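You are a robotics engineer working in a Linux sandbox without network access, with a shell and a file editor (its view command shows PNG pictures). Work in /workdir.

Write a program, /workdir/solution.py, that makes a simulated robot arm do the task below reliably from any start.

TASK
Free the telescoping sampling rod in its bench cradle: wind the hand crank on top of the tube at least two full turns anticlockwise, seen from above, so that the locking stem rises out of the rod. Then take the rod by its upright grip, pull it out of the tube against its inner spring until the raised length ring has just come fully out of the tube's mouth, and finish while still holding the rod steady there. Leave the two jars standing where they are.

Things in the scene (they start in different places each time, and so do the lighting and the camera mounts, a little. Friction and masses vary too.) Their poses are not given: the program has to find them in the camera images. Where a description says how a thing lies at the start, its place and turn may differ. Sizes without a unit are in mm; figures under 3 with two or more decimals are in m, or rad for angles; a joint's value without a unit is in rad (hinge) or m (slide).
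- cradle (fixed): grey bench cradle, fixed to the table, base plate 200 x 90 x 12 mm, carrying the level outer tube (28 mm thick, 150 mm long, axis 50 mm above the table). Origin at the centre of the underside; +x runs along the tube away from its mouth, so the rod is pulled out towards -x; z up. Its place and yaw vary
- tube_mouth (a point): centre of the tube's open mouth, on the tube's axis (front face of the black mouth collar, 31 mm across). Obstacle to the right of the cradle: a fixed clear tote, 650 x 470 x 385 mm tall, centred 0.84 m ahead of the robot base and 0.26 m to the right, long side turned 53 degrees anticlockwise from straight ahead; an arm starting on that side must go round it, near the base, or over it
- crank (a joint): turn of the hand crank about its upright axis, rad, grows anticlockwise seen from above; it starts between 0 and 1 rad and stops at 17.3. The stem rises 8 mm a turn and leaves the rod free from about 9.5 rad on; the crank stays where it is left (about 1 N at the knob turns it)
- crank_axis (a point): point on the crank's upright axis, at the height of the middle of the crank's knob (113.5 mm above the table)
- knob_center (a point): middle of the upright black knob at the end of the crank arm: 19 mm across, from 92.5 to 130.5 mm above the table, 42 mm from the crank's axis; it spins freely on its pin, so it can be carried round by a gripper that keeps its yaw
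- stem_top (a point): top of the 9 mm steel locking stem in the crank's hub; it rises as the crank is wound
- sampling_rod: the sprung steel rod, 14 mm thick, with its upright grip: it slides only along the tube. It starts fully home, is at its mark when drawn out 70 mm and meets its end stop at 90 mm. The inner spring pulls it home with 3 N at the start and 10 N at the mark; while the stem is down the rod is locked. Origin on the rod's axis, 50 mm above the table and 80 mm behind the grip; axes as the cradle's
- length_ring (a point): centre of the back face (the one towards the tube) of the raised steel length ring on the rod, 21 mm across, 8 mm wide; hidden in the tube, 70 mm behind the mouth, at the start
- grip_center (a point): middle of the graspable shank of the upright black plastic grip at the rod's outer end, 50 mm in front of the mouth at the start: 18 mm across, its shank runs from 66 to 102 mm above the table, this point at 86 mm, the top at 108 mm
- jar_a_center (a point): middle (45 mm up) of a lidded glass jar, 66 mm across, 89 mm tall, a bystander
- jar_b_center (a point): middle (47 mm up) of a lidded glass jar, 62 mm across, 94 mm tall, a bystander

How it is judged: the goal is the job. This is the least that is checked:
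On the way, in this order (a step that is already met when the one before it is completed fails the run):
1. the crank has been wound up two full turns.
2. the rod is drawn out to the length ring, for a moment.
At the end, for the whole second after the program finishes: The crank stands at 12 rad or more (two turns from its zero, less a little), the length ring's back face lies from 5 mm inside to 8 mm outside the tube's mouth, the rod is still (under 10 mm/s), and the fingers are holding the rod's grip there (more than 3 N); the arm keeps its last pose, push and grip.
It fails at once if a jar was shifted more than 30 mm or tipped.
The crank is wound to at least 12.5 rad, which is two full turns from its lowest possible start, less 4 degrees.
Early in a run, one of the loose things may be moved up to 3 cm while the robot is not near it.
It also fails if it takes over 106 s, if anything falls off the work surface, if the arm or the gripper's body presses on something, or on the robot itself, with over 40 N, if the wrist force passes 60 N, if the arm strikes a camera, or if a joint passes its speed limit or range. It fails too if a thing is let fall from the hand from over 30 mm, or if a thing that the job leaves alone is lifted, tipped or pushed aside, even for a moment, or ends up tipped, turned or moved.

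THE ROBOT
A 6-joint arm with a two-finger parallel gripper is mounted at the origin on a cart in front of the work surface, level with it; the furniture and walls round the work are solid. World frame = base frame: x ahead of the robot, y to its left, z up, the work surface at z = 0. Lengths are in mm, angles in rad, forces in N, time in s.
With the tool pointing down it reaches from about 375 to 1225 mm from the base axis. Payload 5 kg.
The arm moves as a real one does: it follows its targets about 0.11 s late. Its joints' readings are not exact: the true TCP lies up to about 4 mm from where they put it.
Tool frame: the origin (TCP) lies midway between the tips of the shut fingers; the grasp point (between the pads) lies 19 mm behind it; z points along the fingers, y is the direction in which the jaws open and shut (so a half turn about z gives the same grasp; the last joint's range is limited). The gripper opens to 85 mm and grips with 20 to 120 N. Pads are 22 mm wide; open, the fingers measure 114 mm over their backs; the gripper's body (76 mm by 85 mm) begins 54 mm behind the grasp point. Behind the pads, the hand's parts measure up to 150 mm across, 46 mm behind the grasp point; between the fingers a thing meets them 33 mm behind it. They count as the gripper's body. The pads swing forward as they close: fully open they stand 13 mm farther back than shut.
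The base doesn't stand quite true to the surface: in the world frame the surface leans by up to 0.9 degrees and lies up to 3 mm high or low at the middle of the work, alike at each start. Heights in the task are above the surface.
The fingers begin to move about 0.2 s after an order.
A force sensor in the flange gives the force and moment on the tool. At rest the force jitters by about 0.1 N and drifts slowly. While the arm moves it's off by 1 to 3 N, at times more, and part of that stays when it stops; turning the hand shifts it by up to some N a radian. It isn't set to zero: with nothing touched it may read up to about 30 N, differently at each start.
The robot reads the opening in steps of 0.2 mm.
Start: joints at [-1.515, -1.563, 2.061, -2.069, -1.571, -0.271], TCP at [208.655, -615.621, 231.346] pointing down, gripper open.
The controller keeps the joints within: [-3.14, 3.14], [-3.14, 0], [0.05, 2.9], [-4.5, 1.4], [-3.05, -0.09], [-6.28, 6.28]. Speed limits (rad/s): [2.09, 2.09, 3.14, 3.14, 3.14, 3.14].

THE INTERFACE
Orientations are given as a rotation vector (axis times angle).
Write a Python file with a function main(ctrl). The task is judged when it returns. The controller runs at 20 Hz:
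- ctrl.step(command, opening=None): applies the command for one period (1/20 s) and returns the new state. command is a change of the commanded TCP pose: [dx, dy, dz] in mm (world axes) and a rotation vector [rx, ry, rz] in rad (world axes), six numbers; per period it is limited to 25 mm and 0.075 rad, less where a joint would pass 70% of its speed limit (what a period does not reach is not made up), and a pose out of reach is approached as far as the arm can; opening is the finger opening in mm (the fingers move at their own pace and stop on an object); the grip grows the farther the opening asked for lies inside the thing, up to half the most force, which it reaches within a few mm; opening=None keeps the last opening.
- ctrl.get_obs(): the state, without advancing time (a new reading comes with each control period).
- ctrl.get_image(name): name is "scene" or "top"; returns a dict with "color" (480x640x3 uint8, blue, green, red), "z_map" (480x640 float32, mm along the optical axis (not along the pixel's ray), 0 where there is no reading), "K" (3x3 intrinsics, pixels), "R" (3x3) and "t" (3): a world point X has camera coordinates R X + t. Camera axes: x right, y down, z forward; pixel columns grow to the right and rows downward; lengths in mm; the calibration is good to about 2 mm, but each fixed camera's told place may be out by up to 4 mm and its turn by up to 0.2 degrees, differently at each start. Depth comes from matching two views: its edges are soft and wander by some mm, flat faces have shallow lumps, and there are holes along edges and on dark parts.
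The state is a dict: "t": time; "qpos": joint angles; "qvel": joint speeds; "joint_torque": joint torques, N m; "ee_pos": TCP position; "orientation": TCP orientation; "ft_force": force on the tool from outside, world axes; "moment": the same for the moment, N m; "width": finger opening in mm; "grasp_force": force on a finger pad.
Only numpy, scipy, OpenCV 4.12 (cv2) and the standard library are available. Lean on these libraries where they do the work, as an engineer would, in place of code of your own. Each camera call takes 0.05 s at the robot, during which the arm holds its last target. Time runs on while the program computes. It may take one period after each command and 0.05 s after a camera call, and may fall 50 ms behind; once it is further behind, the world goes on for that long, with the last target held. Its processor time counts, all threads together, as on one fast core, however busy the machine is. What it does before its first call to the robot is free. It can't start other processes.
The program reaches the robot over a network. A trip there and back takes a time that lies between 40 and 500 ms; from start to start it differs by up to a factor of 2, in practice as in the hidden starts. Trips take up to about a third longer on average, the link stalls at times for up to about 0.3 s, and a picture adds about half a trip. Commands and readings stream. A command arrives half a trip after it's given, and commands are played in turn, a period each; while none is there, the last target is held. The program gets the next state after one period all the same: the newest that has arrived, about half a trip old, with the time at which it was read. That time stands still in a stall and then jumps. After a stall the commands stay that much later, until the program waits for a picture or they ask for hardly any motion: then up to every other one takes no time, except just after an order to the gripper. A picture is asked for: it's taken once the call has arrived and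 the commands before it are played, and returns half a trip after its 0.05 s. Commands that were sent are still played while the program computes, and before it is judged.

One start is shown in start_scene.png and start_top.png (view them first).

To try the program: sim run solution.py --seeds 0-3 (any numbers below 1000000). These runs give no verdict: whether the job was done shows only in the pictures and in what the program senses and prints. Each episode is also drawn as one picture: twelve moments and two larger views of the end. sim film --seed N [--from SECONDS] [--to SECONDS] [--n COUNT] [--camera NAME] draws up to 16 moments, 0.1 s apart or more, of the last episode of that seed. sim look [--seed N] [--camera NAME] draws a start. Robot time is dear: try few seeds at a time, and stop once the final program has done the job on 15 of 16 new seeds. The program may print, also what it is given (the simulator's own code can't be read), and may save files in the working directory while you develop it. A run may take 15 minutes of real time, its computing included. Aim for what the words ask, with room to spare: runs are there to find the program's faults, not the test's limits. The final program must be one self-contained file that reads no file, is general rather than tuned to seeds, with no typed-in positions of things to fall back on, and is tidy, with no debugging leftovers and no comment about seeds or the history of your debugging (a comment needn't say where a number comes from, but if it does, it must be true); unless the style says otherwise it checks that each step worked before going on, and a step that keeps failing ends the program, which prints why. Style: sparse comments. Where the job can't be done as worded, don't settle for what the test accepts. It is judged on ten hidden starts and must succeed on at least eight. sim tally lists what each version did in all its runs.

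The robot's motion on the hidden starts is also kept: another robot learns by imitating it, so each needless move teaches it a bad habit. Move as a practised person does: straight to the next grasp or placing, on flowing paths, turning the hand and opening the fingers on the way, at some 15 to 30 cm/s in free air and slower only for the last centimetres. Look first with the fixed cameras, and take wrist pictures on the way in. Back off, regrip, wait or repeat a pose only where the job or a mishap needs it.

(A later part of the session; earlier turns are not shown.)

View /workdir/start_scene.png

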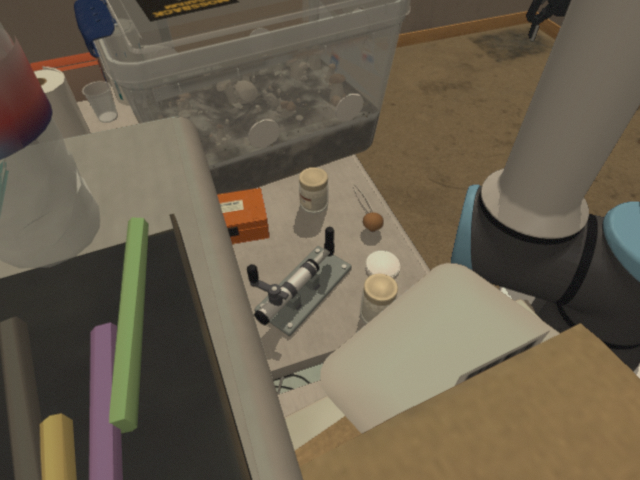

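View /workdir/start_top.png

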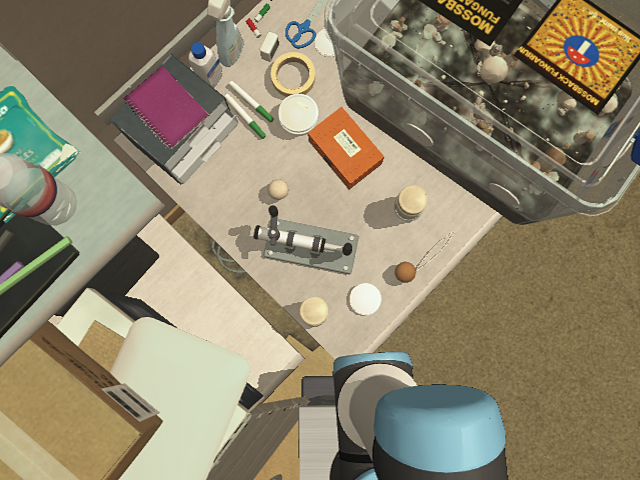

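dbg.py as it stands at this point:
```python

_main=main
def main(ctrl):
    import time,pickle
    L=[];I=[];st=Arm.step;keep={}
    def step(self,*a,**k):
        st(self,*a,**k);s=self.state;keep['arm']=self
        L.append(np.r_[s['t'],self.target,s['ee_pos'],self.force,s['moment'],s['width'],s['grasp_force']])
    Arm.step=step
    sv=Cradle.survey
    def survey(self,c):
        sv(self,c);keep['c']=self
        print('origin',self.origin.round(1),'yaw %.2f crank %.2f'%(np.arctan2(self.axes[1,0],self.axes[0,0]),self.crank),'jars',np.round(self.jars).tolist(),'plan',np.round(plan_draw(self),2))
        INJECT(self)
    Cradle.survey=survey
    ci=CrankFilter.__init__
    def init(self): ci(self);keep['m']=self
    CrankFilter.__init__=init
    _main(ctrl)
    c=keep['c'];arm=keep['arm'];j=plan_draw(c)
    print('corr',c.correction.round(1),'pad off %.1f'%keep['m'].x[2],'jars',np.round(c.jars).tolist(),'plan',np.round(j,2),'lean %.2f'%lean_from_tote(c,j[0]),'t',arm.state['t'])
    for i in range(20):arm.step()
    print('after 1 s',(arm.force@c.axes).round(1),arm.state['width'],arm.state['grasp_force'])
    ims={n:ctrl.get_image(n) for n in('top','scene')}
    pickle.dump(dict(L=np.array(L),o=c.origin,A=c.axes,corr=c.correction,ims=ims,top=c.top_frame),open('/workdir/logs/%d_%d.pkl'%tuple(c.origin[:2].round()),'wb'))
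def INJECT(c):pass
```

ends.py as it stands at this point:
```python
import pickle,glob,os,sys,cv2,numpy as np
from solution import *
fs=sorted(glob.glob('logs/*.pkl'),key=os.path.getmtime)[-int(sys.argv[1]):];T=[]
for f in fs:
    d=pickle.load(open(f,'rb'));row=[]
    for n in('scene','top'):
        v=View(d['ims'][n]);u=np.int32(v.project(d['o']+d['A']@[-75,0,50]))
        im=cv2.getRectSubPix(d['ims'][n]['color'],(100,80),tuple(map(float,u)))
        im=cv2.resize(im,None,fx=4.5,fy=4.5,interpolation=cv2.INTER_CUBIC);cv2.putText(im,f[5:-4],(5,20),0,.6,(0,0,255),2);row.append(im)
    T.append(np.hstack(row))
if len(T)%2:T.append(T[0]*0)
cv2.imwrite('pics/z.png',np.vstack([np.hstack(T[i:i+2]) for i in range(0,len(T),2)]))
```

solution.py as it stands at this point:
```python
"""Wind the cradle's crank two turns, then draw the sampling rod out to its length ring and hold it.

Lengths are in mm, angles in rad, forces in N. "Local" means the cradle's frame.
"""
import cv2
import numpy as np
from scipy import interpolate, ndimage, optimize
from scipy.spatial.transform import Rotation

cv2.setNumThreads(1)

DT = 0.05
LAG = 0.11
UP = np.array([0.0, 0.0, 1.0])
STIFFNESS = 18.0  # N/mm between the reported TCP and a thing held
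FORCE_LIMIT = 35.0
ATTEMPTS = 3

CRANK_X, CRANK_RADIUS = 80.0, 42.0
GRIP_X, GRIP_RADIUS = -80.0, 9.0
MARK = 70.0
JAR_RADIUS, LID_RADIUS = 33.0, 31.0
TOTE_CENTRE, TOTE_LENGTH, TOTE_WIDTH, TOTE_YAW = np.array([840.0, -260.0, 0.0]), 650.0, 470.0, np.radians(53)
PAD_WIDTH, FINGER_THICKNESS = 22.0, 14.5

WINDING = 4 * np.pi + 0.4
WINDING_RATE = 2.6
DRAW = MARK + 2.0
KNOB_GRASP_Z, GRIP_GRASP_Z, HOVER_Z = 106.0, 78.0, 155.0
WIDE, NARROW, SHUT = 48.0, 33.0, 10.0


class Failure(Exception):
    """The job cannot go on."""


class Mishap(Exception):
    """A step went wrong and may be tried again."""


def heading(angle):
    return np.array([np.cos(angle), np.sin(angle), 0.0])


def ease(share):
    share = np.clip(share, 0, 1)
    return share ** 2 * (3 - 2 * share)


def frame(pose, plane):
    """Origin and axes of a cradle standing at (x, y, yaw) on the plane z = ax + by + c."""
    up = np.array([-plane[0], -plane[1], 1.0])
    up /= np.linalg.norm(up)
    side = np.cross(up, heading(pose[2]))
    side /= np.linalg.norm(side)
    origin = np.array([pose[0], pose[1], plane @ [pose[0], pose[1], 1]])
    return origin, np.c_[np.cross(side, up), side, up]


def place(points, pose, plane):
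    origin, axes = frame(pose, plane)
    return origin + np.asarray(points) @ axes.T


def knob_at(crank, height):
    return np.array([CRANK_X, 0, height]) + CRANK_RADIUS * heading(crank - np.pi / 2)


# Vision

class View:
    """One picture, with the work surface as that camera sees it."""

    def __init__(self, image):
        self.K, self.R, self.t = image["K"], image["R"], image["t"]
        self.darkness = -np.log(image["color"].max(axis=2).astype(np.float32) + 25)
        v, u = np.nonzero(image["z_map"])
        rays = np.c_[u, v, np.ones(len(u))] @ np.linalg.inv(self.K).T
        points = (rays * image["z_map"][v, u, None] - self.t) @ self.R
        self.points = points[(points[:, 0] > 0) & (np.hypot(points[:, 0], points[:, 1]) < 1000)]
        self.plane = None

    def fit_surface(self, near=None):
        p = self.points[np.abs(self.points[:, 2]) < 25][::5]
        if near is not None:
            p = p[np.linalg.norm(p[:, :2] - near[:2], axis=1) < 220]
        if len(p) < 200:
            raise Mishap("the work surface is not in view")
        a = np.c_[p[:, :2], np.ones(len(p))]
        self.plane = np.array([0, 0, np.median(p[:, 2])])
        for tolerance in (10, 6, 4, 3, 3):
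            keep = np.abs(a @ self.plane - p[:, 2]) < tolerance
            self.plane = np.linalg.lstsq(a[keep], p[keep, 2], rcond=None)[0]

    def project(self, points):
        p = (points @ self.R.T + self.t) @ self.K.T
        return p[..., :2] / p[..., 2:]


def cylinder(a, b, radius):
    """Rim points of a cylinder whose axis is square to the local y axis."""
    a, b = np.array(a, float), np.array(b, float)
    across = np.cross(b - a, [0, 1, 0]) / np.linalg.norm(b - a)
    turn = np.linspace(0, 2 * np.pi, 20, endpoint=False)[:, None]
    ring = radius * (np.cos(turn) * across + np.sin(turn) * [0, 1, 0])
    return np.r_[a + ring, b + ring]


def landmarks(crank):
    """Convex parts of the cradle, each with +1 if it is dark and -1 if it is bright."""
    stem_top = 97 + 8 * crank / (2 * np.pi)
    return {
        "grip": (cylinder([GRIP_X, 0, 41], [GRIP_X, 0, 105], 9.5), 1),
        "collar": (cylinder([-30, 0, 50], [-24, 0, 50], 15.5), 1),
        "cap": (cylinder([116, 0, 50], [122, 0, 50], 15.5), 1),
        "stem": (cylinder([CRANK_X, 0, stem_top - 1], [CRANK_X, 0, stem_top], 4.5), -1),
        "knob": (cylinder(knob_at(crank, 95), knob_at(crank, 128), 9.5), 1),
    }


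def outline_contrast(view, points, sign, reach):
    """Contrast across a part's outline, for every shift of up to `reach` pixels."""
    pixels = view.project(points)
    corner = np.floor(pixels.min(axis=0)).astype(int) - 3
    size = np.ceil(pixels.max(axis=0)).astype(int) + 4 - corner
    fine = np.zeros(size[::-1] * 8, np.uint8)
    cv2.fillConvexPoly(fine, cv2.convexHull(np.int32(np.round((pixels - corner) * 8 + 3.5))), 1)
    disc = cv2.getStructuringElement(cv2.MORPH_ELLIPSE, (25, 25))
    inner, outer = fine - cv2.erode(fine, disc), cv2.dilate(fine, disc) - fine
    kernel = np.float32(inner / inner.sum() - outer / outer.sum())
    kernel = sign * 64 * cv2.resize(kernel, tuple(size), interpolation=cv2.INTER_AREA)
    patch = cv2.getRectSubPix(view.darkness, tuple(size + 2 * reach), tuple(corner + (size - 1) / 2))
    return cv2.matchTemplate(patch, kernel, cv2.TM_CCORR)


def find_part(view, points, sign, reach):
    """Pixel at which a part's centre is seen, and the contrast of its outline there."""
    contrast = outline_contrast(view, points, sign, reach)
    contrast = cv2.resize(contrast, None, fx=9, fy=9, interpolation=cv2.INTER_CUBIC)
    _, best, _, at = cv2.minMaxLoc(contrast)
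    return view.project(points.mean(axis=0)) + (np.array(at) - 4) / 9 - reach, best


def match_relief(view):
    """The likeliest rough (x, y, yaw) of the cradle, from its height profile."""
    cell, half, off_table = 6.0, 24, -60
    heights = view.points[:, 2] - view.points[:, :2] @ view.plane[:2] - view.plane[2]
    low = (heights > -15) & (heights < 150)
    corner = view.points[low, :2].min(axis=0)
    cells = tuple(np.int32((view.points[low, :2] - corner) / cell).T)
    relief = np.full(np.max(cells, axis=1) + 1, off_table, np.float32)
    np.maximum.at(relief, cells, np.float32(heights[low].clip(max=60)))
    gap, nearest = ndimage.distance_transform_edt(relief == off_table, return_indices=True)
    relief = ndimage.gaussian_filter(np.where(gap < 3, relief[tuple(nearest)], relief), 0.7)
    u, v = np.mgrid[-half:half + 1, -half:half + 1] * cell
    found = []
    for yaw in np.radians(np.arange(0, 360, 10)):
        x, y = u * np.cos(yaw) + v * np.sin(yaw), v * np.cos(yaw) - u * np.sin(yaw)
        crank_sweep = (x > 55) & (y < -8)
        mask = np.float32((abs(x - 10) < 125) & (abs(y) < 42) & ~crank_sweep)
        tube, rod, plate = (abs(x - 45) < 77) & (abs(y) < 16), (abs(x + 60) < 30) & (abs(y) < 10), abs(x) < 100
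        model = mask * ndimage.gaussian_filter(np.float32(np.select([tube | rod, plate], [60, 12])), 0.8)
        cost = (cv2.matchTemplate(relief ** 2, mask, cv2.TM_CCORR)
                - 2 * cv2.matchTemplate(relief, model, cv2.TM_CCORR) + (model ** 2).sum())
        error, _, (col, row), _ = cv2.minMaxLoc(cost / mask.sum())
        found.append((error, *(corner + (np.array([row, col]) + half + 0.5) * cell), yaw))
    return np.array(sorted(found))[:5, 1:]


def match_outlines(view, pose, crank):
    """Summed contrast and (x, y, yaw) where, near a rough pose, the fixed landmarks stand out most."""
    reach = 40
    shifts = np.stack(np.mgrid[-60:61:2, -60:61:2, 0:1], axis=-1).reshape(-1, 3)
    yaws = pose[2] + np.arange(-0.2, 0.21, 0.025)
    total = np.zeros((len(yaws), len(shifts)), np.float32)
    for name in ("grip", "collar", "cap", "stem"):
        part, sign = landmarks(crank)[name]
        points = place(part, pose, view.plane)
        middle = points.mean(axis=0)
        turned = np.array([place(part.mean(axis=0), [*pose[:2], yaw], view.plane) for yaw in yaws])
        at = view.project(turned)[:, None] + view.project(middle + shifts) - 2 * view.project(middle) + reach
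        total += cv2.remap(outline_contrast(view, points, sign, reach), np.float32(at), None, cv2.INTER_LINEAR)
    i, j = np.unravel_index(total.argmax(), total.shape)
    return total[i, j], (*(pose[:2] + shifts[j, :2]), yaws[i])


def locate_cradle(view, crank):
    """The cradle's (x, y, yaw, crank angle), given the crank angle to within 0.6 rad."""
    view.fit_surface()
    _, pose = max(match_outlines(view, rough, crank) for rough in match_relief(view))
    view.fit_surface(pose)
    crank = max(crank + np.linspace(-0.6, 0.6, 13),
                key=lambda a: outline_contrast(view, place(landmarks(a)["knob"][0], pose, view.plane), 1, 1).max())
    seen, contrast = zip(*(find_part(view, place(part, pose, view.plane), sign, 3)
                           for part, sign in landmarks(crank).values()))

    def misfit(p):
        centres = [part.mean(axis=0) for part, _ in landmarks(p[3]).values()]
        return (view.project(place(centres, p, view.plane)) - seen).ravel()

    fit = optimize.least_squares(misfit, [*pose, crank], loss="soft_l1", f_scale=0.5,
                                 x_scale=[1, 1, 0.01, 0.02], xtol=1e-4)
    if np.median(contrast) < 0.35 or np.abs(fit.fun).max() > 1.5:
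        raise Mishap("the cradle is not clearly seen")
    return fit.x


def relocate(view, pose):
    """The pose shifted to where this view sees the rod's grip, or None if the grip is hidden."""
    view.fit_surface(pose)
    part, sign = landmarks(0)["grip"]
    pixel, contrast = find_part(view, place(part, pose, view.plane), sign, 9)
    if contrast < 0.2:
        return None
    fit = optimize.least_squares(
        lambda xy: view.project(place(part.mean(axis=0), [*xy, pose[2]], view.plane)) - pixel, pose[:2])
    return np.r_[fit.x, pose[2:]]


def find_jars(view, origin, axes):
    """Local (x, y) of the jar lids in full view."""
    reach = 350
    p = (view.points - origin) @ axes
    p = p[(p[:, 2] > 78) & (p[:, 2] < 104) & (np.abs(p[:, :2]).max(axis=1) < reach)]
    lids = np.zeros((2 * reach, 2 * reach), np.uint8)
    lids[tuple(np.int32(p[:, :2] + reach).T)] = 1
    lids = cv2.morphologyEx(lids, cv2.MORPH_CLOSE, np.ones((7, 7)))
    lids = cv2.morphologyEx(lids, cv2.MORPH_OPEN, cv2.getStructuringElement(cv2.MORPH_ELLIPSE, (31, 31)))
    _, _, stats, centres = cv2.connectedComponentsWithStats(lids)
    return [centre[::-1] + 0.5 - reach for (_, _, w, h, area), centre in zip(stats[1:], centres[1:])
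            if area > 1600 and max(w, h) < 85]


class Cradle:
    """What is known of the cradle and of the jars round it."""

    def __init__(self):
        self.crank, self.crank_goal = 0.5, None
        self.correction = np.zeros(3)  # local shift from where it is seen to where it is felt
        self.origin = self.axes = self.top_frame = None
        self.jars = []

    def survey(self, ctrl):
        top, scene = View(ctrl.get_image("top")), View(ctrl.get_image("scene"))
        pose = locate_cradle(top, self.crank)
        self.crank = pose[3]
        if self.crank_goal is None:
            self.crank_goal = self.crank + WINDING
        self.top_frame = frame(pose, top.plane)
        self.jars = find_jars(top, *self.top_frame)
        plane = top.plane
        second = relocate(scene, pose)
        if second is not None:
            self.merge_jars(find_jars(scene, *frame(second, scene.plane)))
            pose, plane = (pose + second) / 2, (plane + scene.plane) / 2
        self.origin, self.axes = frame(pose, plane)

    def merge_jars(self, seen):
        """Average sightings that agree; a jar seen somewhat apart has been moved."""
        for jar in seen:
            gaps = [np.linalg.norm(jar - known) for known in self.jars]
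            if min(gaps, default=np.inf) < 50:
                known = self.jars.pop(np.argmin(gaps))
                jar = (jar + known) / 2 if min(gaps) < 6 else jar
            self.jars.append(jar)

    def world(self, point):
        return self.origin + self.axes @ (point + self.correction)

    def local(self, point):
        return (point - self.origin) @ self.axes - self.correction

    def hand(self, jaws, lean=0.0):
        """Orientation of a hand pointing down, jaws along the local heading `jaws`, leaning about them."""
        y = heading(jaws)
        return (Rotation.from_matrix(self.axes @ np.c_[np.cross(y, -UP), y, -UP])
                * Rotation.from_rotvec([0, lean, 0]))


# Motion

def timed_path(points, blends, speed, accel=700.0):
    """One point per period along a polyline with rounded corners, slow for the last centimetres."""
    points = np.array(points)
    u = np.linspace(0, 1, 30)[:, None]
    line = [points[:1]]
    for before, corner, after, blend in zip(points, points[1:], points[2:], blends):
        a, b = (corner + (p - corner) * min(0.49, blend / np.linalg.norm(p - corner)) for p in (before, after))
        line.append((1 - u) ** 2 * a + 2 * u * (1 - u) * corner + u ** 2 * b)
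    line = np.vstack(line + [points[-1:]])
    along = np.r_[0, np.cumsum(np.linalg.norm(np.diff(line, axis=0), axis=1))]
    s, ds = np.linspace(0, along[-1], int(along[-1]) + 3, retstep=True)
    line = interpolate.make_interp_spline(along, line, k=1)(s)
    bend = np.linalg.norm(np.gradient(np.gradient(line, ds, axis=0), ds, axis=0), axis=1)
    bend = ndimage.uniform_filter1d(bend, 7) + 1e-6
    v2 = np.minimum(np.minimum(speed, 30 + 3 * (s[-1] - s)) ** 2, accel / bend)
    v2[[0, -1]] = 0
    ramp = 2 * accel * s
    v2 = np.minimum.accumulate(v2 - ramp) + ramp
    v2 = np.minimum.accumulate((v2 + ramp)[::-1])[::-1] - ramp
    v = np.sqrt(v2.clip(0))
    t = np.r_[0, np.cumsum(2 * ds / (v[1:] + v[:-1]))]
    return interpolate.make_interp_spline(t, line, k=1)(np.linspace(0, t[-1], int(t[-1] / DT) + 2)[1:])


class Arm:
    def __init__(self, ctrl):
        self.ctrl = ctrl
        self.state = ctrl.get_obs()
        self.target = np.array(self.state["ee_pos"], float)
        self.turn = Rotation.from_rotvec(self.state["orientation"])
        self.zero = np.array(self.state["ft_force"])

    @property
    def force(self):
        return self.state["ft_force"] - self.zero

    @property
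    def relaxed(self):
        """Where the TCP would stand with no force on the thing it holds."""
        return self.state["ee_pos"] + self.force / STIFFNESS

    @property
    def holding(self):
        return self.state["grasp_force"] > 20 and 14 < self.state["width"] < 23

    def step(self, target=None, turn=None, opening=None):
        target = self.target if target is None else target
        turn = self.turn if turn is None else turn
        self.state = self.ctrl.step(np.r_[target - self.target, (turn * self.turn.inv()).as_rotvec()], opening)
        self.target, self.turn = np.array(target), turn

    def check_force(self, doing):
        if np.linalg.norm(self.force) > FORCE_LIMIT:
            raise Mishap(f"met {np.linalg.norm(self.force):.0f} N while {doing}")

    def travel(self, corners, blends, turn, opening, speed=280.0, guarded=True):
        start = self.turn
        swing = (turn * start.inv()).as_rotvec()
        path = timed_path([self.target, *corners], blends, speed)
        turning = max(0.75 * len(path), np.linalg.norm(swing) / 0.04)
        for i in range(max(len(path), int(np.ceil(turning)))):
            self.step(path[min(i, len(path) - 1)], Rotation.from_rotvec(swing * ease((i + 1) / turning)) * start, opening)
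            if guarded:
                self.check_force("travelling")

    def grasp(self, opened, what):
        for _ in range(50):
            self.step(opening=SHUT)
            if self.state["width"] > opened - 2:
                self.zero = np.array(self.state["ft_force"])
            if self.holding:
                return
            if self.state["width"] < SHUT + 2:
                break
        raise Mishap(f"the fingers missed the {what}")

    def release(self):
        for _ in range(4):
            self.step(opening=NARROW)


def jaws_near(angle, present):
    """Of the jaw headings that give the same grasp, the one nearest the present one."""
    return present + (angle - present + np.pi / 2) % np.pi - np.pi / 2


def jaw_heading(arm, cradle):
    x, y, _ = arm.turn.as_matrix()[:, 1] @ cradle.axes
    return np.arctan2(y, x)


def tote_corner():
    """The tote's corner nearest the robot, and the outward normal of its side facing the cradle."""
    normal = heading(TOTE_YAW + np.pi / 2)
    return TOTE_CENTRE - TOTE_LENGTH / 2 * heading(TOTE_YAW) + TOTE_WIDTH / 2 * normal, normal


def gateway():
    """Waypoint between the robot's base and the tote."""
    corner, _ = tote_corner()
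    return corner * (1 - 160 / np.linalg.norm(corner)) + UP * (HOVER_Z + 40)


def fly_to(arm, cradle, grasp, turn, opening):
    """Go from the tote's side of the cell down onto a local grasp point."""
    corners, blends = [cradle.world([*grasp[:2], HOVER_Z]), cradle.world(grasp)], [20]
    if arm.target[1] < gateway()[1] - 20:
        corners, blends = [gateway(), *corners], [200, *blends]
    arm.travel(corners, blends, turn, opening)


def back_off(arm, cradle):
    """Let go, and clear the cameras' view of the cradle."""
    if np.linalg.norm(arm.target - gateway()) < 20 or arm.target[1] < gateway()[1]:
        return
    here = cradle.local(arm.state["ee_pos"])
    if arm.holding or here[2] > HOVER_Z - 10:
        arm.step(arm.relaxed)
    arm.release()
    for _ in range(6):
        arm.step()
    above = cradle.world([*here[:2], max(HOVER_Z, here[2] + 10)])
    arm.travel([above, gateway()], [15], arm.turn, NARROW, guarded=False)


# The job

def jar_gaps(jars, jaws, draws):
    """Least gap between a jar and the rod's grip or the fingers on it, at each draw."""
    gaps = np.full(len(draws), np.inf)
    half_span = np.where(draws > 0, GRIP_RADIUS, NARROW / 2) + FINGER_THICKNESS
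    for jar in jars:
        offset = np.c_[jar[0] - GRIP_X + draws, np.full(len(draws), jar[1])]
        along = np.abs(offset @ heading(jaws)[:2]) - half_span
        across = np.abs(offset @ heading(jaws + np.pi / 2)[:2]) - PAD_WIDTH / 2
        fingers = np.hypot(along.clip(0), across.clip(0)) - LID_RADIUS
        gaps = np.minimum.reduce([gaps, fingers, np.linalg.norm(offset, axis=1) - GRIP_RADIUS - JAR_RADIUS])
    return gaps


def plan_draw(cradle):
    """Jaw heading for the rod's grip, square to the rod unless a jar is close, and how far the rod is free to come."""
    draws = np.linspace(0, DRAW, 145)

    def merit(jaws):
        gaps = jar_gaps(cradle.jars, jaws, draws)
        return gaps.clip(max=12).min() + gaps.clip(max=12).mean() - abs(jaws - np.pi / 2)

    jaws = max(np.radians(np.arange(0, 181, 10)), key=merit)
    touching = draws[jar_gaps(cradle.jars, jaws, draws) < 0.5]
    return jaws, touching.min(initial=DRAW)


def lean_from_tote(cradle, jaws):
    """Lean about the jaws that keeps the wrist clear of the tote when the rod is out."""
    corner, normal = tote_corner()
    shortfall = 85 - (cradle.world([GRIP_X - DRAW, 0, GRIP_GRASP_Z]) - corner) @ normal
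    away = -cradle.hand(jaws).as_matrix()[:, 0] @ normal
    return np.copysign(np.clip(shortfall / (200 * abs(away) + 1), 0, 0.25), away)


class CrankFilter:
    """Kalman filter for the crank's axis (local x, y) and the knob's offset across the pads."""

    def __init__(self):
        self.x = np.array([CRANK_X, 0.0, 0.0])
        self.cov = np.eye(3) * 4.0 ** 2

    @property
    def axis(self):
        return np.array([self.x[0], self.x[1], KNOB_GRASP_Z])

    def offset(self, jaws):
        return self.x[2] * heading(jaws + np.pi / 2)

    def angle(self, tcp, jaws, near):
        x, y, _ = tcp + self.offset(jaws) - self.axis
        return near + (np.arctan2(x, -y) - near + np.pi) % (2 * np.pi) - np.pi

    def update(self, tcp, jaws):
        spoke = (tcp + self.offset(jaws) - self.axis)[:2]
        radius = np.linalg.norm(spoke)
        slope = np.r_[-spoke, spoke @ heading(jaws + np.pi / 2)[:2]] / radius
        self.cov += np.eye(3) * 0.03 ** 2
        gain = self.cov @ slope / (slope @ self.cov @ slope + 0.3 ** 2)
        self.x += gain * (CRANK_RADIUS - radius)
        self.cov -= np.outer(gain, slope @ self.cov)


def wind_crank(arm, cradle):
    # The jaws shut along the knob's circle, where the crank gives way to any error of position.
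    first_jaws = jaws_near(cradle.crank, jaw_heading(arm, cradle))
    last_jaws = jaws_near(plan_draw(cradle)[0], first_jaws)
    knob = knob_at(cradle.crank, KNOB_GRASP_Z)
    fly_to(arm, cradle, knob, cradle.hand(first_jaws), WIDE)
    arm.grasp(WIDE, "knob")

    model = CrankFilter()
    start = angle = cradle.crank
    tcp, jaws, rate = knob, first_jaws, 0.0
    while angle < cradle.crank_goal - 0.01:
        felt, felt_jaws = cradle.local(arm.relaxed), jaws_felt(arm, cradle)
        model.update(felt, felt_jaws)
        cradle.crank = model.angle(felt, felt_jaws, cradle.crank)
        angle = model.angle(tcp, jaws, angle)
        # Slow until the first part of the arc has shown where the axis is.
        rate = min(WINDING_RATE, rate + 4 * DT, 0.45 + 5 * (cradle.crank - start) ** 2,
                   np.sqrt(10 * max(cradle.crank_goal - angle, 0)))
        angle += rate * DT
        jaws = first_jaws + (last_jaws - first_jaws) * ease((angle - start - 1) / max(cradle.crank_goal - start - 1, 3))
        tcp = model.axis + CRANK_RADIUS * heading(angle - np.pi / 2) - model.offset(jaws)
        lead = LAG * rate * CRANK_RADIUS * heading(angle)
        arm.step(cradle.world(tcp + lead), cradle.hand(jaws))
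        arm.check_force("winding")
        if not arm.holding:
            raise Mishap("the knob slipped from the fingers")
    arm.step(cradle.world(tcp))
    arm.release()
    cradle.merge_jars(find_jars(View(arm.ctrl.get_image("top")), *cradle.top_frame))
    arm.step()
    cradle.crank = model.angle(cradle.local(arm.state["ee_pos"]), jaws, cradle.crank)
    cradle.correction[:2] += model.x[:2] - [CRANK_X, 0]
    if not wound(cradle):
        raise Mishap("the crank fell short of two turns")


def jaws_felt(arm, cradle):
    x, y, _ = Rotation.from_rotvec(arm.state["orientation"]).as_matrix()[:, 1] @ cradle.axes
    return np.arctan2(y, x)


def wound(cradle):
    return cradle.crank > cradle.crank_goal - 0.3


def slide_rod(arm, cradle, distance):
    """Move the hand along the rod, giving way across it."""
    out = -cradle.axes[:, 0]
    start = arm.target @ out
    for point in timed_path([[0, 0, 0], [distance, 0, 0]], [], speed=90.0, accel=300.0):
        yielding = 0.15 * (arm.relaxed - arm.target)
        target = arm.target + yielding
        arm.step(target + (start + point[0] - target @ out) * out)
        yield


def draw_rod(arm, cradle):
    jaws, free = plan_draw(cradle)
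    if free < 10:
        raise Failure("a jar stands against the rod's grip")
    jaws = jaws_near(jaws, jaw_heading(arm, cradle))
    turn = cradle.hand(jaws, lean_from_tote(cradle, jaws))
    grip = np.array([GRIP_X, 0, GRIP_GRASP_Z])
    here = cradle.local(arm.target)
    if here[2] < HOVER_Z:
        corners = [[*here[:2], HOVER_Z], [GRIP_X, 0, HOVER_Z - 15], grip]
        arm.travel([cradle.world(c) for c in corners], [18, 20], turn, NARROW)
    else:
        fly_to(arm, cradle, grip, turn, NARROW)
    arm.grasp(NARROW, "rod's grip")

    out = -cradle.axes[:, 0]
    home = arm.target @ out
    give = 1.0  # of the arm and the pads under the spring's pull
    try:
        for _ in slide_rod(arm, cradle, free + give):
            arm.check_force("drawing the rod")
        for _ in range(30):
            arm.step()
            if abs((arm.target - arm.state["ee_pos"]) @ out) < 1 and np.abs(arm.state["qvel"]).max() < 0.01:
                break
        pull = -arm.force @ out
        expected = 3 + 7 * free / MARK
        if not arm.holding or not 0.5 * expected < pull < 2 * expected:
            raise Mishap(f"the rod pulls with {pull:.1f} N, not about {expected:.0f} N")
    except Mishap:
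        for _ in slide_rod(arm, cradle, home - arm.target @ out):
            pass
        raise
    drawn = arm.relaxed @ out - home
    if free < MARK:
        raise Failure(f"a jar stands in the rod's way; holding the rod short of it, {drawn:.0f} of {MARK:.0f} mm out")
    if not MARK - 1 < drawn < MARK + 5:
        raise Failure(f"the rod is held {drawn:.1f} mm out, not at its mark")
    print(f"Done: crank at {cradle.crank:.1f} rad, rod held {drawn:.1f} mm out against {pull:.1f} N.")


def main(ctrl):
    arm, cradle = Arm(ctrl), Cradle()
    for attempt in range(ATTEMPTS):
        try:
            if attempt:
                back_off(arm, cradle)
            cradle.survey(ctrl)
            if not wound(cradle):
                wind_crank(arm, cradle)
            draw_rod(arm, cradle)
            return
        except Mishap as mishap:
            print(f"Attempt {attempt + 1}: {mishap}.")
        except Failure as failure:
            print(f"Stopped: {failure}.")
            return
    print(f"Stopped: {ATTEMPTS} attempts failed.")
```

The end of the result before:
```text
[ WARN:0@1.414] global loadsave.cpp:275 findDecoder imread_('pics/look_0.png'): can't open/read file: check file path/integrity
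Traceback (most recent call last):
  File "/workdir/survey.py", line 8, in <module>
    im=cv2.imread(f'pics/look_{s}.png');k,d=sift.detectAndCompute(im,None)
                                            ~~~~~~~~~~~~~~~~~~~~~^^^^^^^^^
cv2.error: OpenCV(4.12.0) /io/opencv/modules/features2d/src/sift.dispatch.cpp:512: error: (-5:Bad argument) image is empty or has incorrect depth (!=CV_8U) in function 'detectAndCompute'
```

```bash
cd /workdir; ls -lt pics | head -8; ls pics | wc -l; ls pics | grep look | sort -V | sed -n '1,4p;$p'
```

```text
total 52680
-rw-r--r-- 1 agent agent  495328 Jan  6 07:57 look_82.png
-rw-r--r-- 1 agent agent  525703 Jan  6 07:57 look_81.png
-rw-r--r-- 1 agent agent  525497 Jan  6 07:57 look_80.png
-rw-r--r-- 1 agent agent  513788 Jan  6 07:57 look_79.png
-rw-r--r-- 1 agent agent  528717 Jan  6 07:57 look_78.png
-rw-r--r-- 1 agent agent  512259 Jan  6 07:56 look_77.png
-rw-r--r-- 1 agent agent  526533 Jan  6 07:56 look_76.png
91
look_1.png
look_3.png
look_4.png
look_5.png
look_82.png
```

```bash
cd /workdir; sed -i 's/look_{s}/look_{s+3}/' survey.py; cmp pics/look_1.png pics/look_4.png && python3 survey.py
```

```text
0 3.2 [572.   118.     1.22] [-177. -115.] jaws 1.6 free 72 gap 62 tote 162 
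1 3.1 [506.    80.     1.87] [-173.  -62.] jaws 2.3 free 72 gap 15 tote 113 
2 3.4 [520.    50.     1.27] [-152.  -88.] jaws 1.6 free 72 gap 33 tote 155 
3 3.0 [548.    38.     1.62] [-188.  -13.] jaws 1.9 free 67 gap -4 tote 80 <<<
4 3.2 [478.   136.     1.27] [-182. -182.] jaws 1.6 free 72 gap 128 tote 240 
5 2.9 [544.  182.    1.4] [-258. -124.] jaws 1.6 free 72 gap 107 tote 198 
6 2.1 [528.   160.     1.47] [-252.  -47.] jaws 1.6 free 72 gap 61 tote 188 
7 3.2 [496.   102.     1.38] [-161. -148.] jaws 1.6 free 72 gap 94 tote 191 
8 3.0 [540.   180.     1.78] [-268.  -18.] jaws 1.6 free 72 gap 74 tote 155 
9 3.0 [498.   162.     1.75] [-262.  -55.] jaws 1.6 free 72 gap 73 tote 180 
10 2.1 [490.   168.     1.32] [-269. -161.] jaws 1.6 free 72 gap 143 tote 243 
11 3.1 [520.   108.     1.22] [-184. -152.] jaws 1.6 free 72 gap 99 tote 197 
12 3.1 [548.   240.     1.35] [-343. -135.] jaws 1.6 free 72 gap 181 tote 236 
13 2.3 [548.   82.    1.4] [-168.  -94.] jaws 1.6 free 72 gap 40 tote 135 
14 2.9 [584.   214.     1.82] [-273.   89.] jaws 1.6 free 72 gap 97 tote 136 
15 1.8 [550.   252.     1.25] [-283. -148.] jaws 1.6 free 72 gap 142 tote 256 
16 3.3 [452.    82.     1.44] [-212. -141.] jaws 1.6 free 72 gap 97 tote 205 
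17 2.4 [468.    70.     1.47] [-175. -129.] jaws 1.6 free 72 gap 76 tote 182 
18 3.0 [552.   164.     1.27] [-233.  -91.] jaws 1.6 free 72 gap 66 tote 198 
19 2.2 [510.   186.     1.25] [-222. -145.] jaws 1.6 free 72 gap 104 tote 248 
20 3.2 [506.  132.    1.6] [-255.  -60.] jaws 1.6 free 72 gap 68 tote 173 
21 1.6 [550.   200.     1.27] [-267. -136.] jaws 1.6 free 72 gap 122 tote 221 
22 3.3 [536.   100.     1.67] [-195.  -24.] jaws 2.1 free 72 gap 8 tote 121 <<<
23 2.6 [574.  208.    1.3] [-280. -119.] jaws 1.6 free 72 gap 120 tote 203 
24 3.0 [552.   212.     1.57] [-323.  -21.] jaws 1.6 free 72 gap 129 tote 188 
25 2.3 [510.   164.     1.47] [-244.  -84.] jaws 1.6 free 72 gap 70 tote 205 
26 2.3 [518.    60.     1.72] [-195.  -34.] jaws 2.1 free 72 gap 13 tote 106 
27 2.9 [484.   164.     1.44] [-239. -137.] jaws 1.6 free 72 gap 106 tote 229 
28 3.0 [474.   150.     1.25] [-162. -234.] jaws 1.6 free 72 gap 179 tote 255 
29 3.3 [458.  110.    1.4] [-155. -138.] jaws 1.6 free 72 gap 84 tote 224 
30 2.5 [608.   208.     1.62] [-287.   47.] jaws 1.6 free 72 gap 95 tote 135 
31 2.8 [552.    70.     1.54] [-176.  -40.] jaws 2.6 free 72 gap 5 tote 105 <<<
32 3.1 [534.   214.     1.44] [-323.  -82.] jaws 1.6 free 72 gap 139 tote 219 
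33 2.7 [590.  210.    1.4] [-322.  -33.] jaws 1.6 free 72 gap 128 tote 179 
34 1.9 [528.    92.     1.67] [-163.  -21.] jaws 2.4 free 42 gap -19 tote 123 <<<
35 2.0 [560.   186.     1.87] [-262.   32.] jaws 1.6 free 72 gap 69 tote 133 
36 2.2 [514.   20.    1.5] [ -81. -131.] jaws 1.6 free 72 gap 69 tote 112 
37 3.1 [540.  156.    1.7] [-243.  -51.] jaws 1.6 free 72 gap 53 tote 149 
38 1.9 [502.    22.     1.64] [-179.  -50.] jaws 2.4 free 72 gap 14 tote 104 
39 3.1 [506.   182.     1.42] [-188.  -25.] jaws 2.1 free 72 gap 2 tote 226 <<<
40 2.1 [510.   140.     1.25] [-218. -145.] jaws 1.6 free 72 gap 103 tote 221 
41 2.0 [556.  136.    1.8] [-240.   15.] jaws 1.6 free 72 gap 46 tote 113 
42 1.7 [536.   -4.    1.7] [-168.    2.] jaws 1.6 free 46 gap -26 tote 56 <<<
43 3.2 [532.  176.    1.8] [-246.  -36.] jaws 1.6 free 72 gap 53 tote 157 
44 3.5 [494.  120.    1.9] [-220.   -8.] jaws 1.6 free 72 gap 26 tote 144 
45 2.8 [502.    30.     1.78] [-150.  -92.] jaws 1.6 free 72 gap 38 tote 95 
46 2.7 [492.   154.     1.64] [-267.  -68.] jaws 1.6 free 72 gap 82 tote 192 
47 3.1 [578.   224.     1.27] [-328. -109.] jaws 1.6 free 72 gap 155 tote 213 
48 3.1 [438.   58.    1.7] [-193. -101.] jaws 1.6 free 72 gap 52 tote 172 
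49 2.2 [584.   236.     1.64] [-373.   44.] jaws 1.6 free 72 gap 180 tote 168 
50 3.1 [512.   42.    1.9] [-177.  -29.] jaws 2.4 free 66 gap -4 tote 83 <<<
51 2.9 [534.   198.     1.38] [-318.  -87.] jaws 1.6 free 72 gap 137 tote 219 
52 3.4 [514.   180.     1.22] [-199. -151.] jaws 1.6 free 72 gap 102 tote 245 
53 2.9 [546.    32.     1.85] [-203.   59.] jaws 1.6 free 72 gap 22 tote 54 
54 1.7 [556.   190.     1.62] [-304.  -36.] jaws 1.6 free 72 gap 111 tote 165 
55 2.7 [570.   144.     1.38] [-258.  -67.] jaws 1.6 free 72 gap 73 tote 158 
56 3.1 [490.   118.     1.72] [-238.  -70.] jaws 1.6 free 72 gap 57 tote 163 
57 3.0 [478.   124.     1.44] [-206. -122.] jaws 1.6 free 72 gap 77 tote 210 
58 1.9 [522.    24.     1.38] [-117. -112.] jaws 1.6 free 72 gap 54 tote 124 
59 2.7 [498.    80.     1.47] [-192. -116.] jaws 1.6 free 72 gap 66 tote 164 
60 2.1 [534.  168.    1.9] [-250.   28.] jaws 1.6 free 72 gap 56 tote 141 
61 2.8 [602.  250.    1.7] [-316.   56.] jaws 1.6 free 72 gap 126 tote 156 
62 3.0 [584.   210.     1.42] [-298.  -17.] jaws 1.6 free 72 gap 104 tote 180 
63 2.1 [536.   100.     1.57] [-183.  -96.] jaws 1.6 free 72 gap 44 tote 133 
64 2.8 [550.   214.     1.44] [-305.  -36.] jaws 1.6 free 72 gap 111 tote 206 
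65 3.0 [510.   100.     1.38] [-180. -111.] jaws 1.6 free 72 gap 58 tote 179 
66 3.1 [492.   120.     1.64] [-256.  -68.] jaws 1.6 free 72 gap 72 tote 171 
67 2.8 [570.   188.     1.42] [-289.  -60.] jaws 1.6 free 72 gap 100 tote 177 
68 2.3 [574.   204.     1.64] [-324.   41.] jaws 1.6 free 72 gap 131 tote 156 
69 2.0 [542.   210.     1.75] [-308.   16.] jaws 1.6 free 72 gap 114 tote 174 
70 2.0 [490.  128.    1.9] [-248.  -48.] jaws 1.6 free 72 gap 58 tote 152 
71 1.5 [498.    56.     1.64] [-184.  -74.] jaws 1.6 free 72 gap 24 tote 128 
72 2.0 [552.  134.    1.3] [-174. -104.] jaws 1.6 free 72 gap 50 tote 176 
73 3.1 [570.  188.    1.9] [-298.  109.] jaws 1.6 free 72 gap 129 tote 124 
74 2.8 [552.   112.     1.67] [-226.  -29.] jaws 1.6 free 72 gap 32 tote 116 
75 3.1 [488.  118.    1.7] [-265.  -54.] jaws 1.6 free 72 gap 75 tote 168 
76 3.2 [510.    76.     1.72] [-170.  -52.] jaws 2.8 free 72 gap 12 tote 122 
77 3.3 [506.    80.     1.44] [-148.  -84.] jaws 1.6 free 72 gap 30 tote 161 
78 3.0 [526.   98.    1.8] [-209.   12.] jaws 1.6 free 72 gap 15 tote 115 
79 1.7 [574.   172.     1.25] [-232.  -85.] jaws 1.6 free 72 gap 62 tote 189
```

```bash
cd /workdir; python3 - <<'E'
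s=open('solution.py').read()
def rep(a,b):
    global s
    assert s.count(a)==1,(a,s.count(a))
    s=s.replace(a,b)
def cut(a,b,new):
    global s
    i=s.index(a);j=s.index(b,i);s=s[:i]+new+s[j:]
rep("LAG = 0.11\n","")
rep("WINDING_RATE = 2.6\n","WINDING_RATE = 2.6\nSMOOTHING = 0.075  # s; the arm's lag shrinks a circle as a low-pass filter of this time constant would\n")
rep("DRAW = MARK + 2.0\n","DRAW = MARK + 2.0\nGIVE = 1.0  # of the arm and the pads under the spring's pull\n")
rep('''def locate_cradle(view, crank):
    """The cradle's (x, y, yaw, crank angle), given the crank angle to within 0.6 rad."""''','''def locate_cradle(view, crank, doubt):
    """The cradle's (x, y, yaw, crank angle), given the crank angle to within `doubt`."""''')
rep("crank + np.linspace(-0.6, 0.6, 13)","crank + np.arange(-doubt, doubt + 0.05, 0.1)")
rep("locate_cradle(top, self.crank)","locate_cradle(top, self.crank, doubt=0.6 if self.crank_goal is None else 1.6)")
rep('''    def world(self, point):''','''    @property
    def wound(self):
        return self.crank > self.crank_goal - 0.3

    def world(self, point):''')
rep('''

# Motion
''','''
    def jaws(self, turn):
        """Local heading of the jaws of a hand so turned."""
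        x, y, _ = turn.as_matrix()[:, 1] @ self.axes
        return np.arctan2(y, x)


# Motion
''')
cut("def jaw_heading","def tote_corner","")
cut("def jaws_felt","def draw_rod",'''def slide_rod(arm, out, distance, guarded=True):
    """Move the hand along the rod's direction `out`, giving way across it."""
    start = arm.target @ out
    for draw in timed_path([[0.0], [distance]], [], speed=90.0, accel=300.0)[:, 0]:
        target = arm.target + 0.15 * (arm.relaxed - arm.target)
        arm.step(target + (start + draw - target @ out) * out)
        if guarded:
            arm.check_force("drawing the rod")


''')
s=s.replace("jaw_heading(arm, cradle)","cradle.jaws(arm.turn)").replace("wound(cradle)","cradle.wound")
rep('''        felt, felt_jaws = cradle.local(arm.relaxed), jaws_felt(arm, cradle)
''','''        felt, felt_jaws = cradle.local(arm.relaxed), cradle.jaws(Rotation.from_rotvec(arm.state["orientation"]))
''')
cut("        jaws = first_jaws + (last","        arm.check_force(\"winding\")",'''        share = (angle - start - 1) / max(cradle.crank_goal - start - 1, 3)
        jaws = first_jaws + (last_jaws - first_jaws) * ease(share)
        spoke = CRANK_RADIUS * np.hypot(1, SMOOTHING * rate) * heading(angle - np.pi / 2)
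        tcp = model.axis + spoke - model.offset(jaws)
        arm.step(cradle.world(tcp), cradle.hand(jaws))
''')
rep("    arm.step(cradle.world(tcp))\n    arm.release()","    arm.release()")
rep('''    give = 1.0  # of the arm and the pads under the spring's pull
    try:
        for _ in slide_rod(arm, cradle, free + give):
            arm.check_force("drawing the rod")
''','''    try:
        slide_rod(arm, out, free + GIVE)
''')
rep('''        for _ in slide_rod(arm, cradle, home - arm.target @ out):
            pass
''','''        slide_rod(arm, out, home - arm.target @ out, guarded=False)
''')
cut("def back_off","# The job",'''def back_off(arm, cradle):
    """Let go, and clear the cameras' view of the cradle."""
    if arm.target[1] < gateway()[1] + 20:
        return
    if arm.state["width"] < NARROW - 2:
        arm.release(periods=10)
    x, y, z = cradle.local(arm.target)
    arm.travel([cradle.world([x, y, max(HOVER_Z, z + 5)]), gateway()], [15], arm.turn, None, guarded=False)


''')
rep('''    def release(self):
        for _ in range(4):''','''    def release(self, periods=4):
        for _ in range(periods):''')
rep('''            self.step(path[min(i, len(path) - 1)], Rotation.from_rotvec(swing * ease((i + 1) / turning)) * start, opening)
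''','''            turned = Rotation.from_rotvec(swing * ease((i + 1) / turning)) * start
            self.step(path[min(i, len(path) - 1)], turned, opening)
''')
open('solution.py','w').write(s)
E
python3 - <<'E'
import pickle,numpy as np
from solution import *
d=pickle.load(open('logs/507_78.pkl','rb'));v=View(d['ims']['top']);p=d['L'][-1,4:7]
q=v.points[np.linalg.norm(v.points[:,:2]-p[:2],axis=1)<35];print('wrist top above TCP',np.percentile(q[:,2],97)-p[2])
E
cat solution.py dbg.py > x.py; for s in 15 53 31 71; do sim run x.py --seeds $s; done; python3 ends.py 4
```

View /workdir/pics/z.png

```text
wrist top above TCP 343.02792932187606
seed 15: ran (20.41 s, 0.16 s of it while the program computed)
  peaks (forces smoothed over 0.04 s; joint_speed as a share of its limit): {'wrist_N': 12.32, 'joint_speed': 0.33}
  printed:
    origin [ 5.471e+02  2.424e+02 -2.000e-01] yaw 1.25 crank 0.58 jars [[-156.0, 158.0], [-277.0, -148.0]] plan [ 1.57 72.  ]
    Done: crank at 13.5 rad, rod held 71.6 mm out against 10.8 N.
    corr [-1.7 -5.3  0. ] pad off 3.3 jars [[-156.0, 158.0], [-277.0, -149.0]] plan [ 1.57 72.  ] lean 0.00 t 17.3167
    after 1 s [10.9 -0.1 -1.4] 16.428 60.75666652992368
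seed 15 drawn, picture: /workdir/pics/film_11_15.png
1 run
seed 53: ran (18.91 s, 0.17 s of it while the program computed)
  peaks (forces smoothed over 0.04 s; joint_speed as a share of its limit): {'wrist_N': 13.24, 'joint_speed': 0.43}
  printed:
    origin [550.1  26.6  -3.8] yaw 1.87 crank 0.11 jars [[-192.0, 62.0], [175.0, 144.0]] plan [ 1.57 72.  ]
    Done: crank at 13.1 rad, rod held 71.5 mm out against 10.7 N.
    corr [-5.1  0.2  0. ] pad off 0.8 jars [[-193.0, 62.0], [175.0, 145.0]] plan [ 1.57 72.  ] lean 0.25 t 16.0417
    after 1 s [10.7  0.7  5.1] 16.428 61.23561915010214
seed 53 drawn, picture: /workdir/pics/film_12_53.png
1 run
seed 31: ran (18.86 s, 0.11 s of it while the program computed)
  peaks (forces smoothed over 0.04 s; joint_speed as a share of its limit): {'wrist_N': 10.99, 'joint_speed': 0.39}
  printed:
    origin [5.556e+02 6.860e+01 2.000e-01] yaw 1.55 crank 0.68 jars [[-269.0, -332.0], [-177.0, -37.0], [44.0, 204.0]] plan [ 2.44 72.  ]
    Done: crank at 13.6 rad, rod held 71.7 mm out against 9.8 N.
    corr [-4.7 -0.2  0. ] pad off 2.7 jars [[-273.0, -327.0], [-176.0, -37.0], [51.0, 207.0]] plan [ 2.44 72.  ] lean 0.00 t 15.9917
    after 1 s [ 9.9 -1.1  2.1] 16.206000000000003 61.37761530932039
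seed 31 drawn, picture: /workdir/pics/film_13_31.png
1 run
seed 71: ran (18.82 s, 0.11 s of it while the program computed)
  peaks (forces smoothed over 0.04 s; joint_speed as a share of its limit): {'wrist_N': 12.47, 'joint_speed': 0.33}
  printed:
    origin [499.8  51.1  -4. ] yaw 1.66 crank 0.22 jars [[-299.0, -333.0], [102.0, 145.0], [-181.0, -68.0]] plan [ 1.57 72.  ]
    Done: crank at 13.2 rad, rod held 71.7 mm out against 11.2 N.
    corr [-3.4 -1.6  0. ] pad off 1.0 jars [[102.0, 145.0], [-300.0, -333.0], [-181.0, -68.0]] plan [ 1.57 72.  ] lean 0.00 t 15.8667
    after 1 s [11.1 -1.   3.8] 16.428 61.8916741758585
seed 71 drawn, picture: /workdir/pics/film_14_71.png
1 run
```

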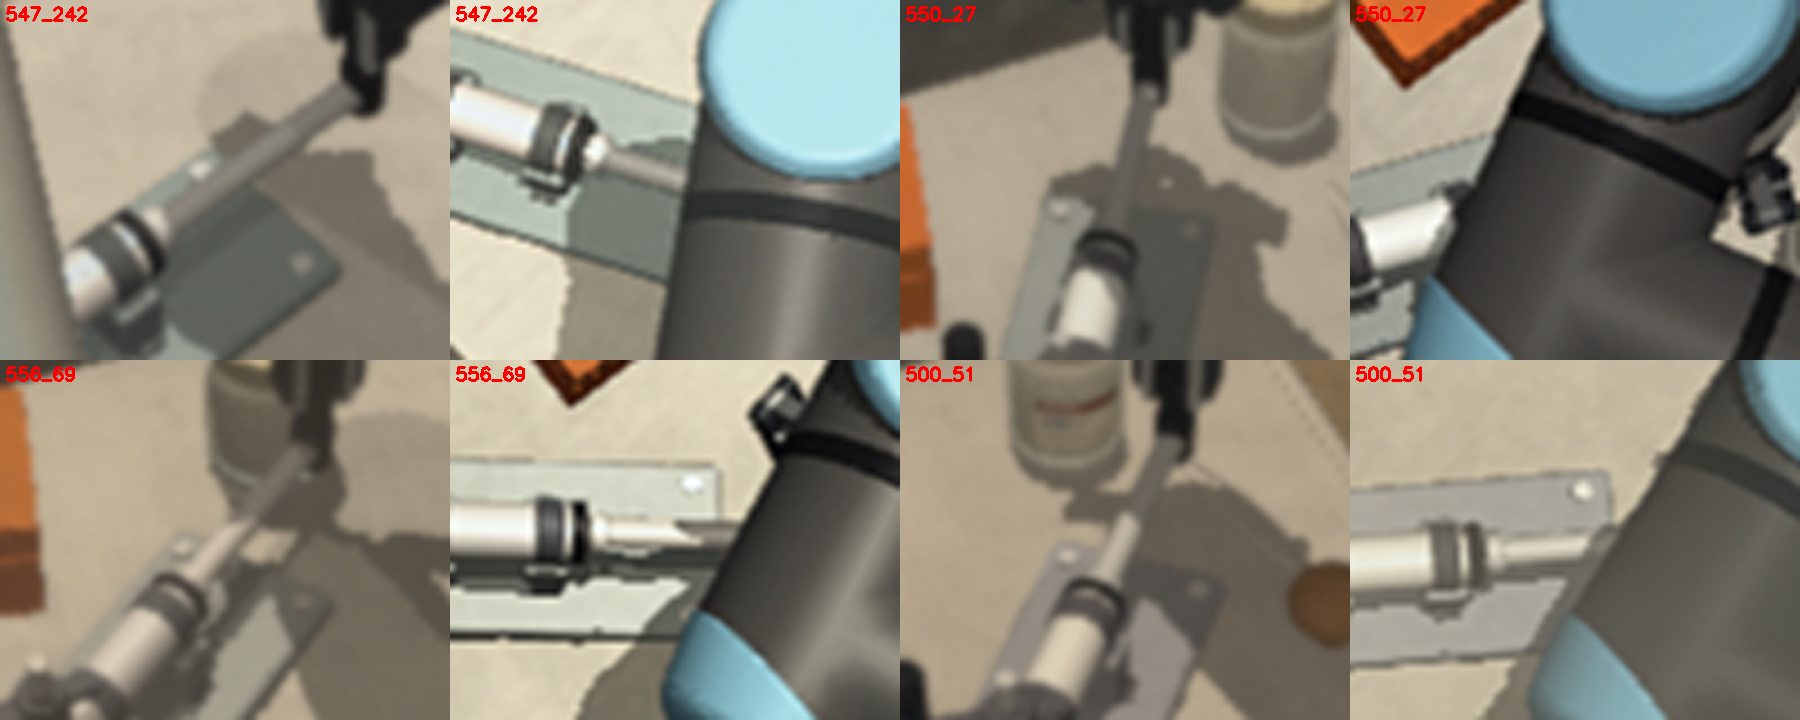

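```bash
cd /workdir; python3 - <<'E'
s=open('dbg.py').read()
s=s.replace("    _main(ctrl)\n","""    class C:
        step=staticmethod(ctrl.step);get_obs=staticmethod(ctrl.get_obs)
        def get_image(s,n):
            im=ctrl.get_image(n);keep.setdefault(n,im);return im
    _main(C())
""").replace("ims=ims,","ims=ims,first={n:keep[n] for n in ims},jars=c.jars,")
open('dbg.py','w').write(s)
E
cat solution.py dbg.py > x.py; sim run x.py --seeds 3
cat > inj.py <<'E'
_n=[0,0]
def INJECT(c):
    _n[0]+=1
    if _n[0]==1: c.origin=c.origin+c.axes@heading(c.crank-np.pi/2)*28
_d=draw_rod
def draw_rod(arm,c):
    _n[1]+=1;o=c.origin
    if _n[1]==1:c.origin=o-c.axes[:,0]*28
    _d(arm,c)
E
cat solution.py dbg.py inj.py > y.py; sim run y.py --seeds 5
cat > jar.py <<'E'
import pickle,glob,os,sys,cv2,numpy as np
from solution import *
fs=sorted(glob.glob('logs/*.pkl'),key=os.path.getmtime)[-int(sys.argv[1]):];T=[]
for f in fs:
    d=pickle.load(open(f,'rb'));row=[]
    j=min(d['jars'],key=lambda j:np.hypot(j[0]+150,j[1]));v=View(d['ims']['scene']);u=v.project(d['o']+d['A']@[*j,40])
    for k in('first','ims'):
        im=cv2.resize(cv2.getRectSubPix(d[k]['scene']['color'],(70,70),tuple(map(float,u))),None,fx=3,fy=3,interpolation=cv2.INTER_CUBIC)
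        im[::30,:]//=2;im[:,::30]//=2;row.append(im)
    v=View(d['ims']['top']);x,y=np.meshgrid(np.arange(5,-65,-1/3),np.arange(-35,35,1/3))
    o,A=d['top'];m=v.project(o+np.dstack([x,y,x*0+56])@A.T).astype('f4')
    im=cv2.remap(d['ims']['top']['color'],m,None,cv2.INTER_CUBIC)[:210,:210].copy()
    for X in(-30,-38,-46): cv2.line(im,((5-X)*3,0),((5-X)*3,60),(0,0,255));cv2.line(im,((5-X)*3,150),((5-X)*3,210),(0,0,255))
    cv2.putText(row[0],f[5:-4],(5,20),0,.6,(0,0,255),2);T.append(np.hstack(row+[im]))
while len(T)%3:T.append(T[0]*0)
cv2.imwrite('pics/z.png',np.vstack([np.hstack(T[i:i+3]) for i in range(0,len(T),3)]))
E
python3 jar.py 2
```

View /workdir/pics/z.png

```text
seed 3: ran (19.3 s, 0.15 s of it while the program computed)
  peaks (forces smoothed over 0.04 s; joint_speed as a share of its limit): {'wrist_N': 9.61, 'joint_speed': 0.32}
  printed:
    origin [553.2  30.   -2.2] yaw 1.62 crank 0.09 jars [[-183.0, -10.0], [106.0, 162.0]] plan [ 1.92 61.  ]
    Stopped: a jar stands in the rod's way; holding the rod short of it, 60 of 70 mm out.
    corr [-1.1 -0.6  0. ] pad off 0.5 jars [[-182.0, -10.0], [105.0, 161.0]] plan [ 1.92 60.5 ] lean 0.09 t 16.2583
    after 1 s [ 9.5 -1.1  1.3] 16.206000000000003 60.97142267972231
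seed 3 drawn, picture: /workdir/pics/film_15_3.png
1 run
seed 5: ran (35.28 s, 0.45 s of it while the program computed)
  peaks (forces smoothed over 0.04 s; joint_speed as a share of its limit): {'wrist_N': 10.65, 'joint_speed': 0.33}
  printed:
    origin [547.9 176.4  -3. ] yaw 1.41 crank 0.04 jars [[-258.0, -117.0], [-71.0, 181.0]] plan [ 1.57 72.  ]
    Attempt 1: the fingers missed the knob.
    origin [547.9 176.2  -3. ] yaw 1.41 crank 0.05 jars [[-255.0, -117.0], [-72.0, 181.0]] plan [ 1.57 72.  ]
    Attempt 2: the fingers missed the rod's grip.
    origin [547.9 176.4  -2.7] yaw 1.41 crank 13.00 jars [[-255.0, -117.0], [-71.0, 181.0]] plan [ 1.57 72.  ]
    Done: crank at 13.0 rad, rod held 71.8 mm out against 10.4 N.
    corr [-2.6 -1.2  0. ] pad off 1.0 jars [[-255.0, -117.0], [-71.0, 181.0]] plan [ 1.57 72.  ] lean 0.00 t 32.2667
    after 1 s [10.2 -0.9  0.3] 16.428 61.61410711705685
seed 5 drawn, picture: /workdir/pics/film_16_5.png
1 run
```

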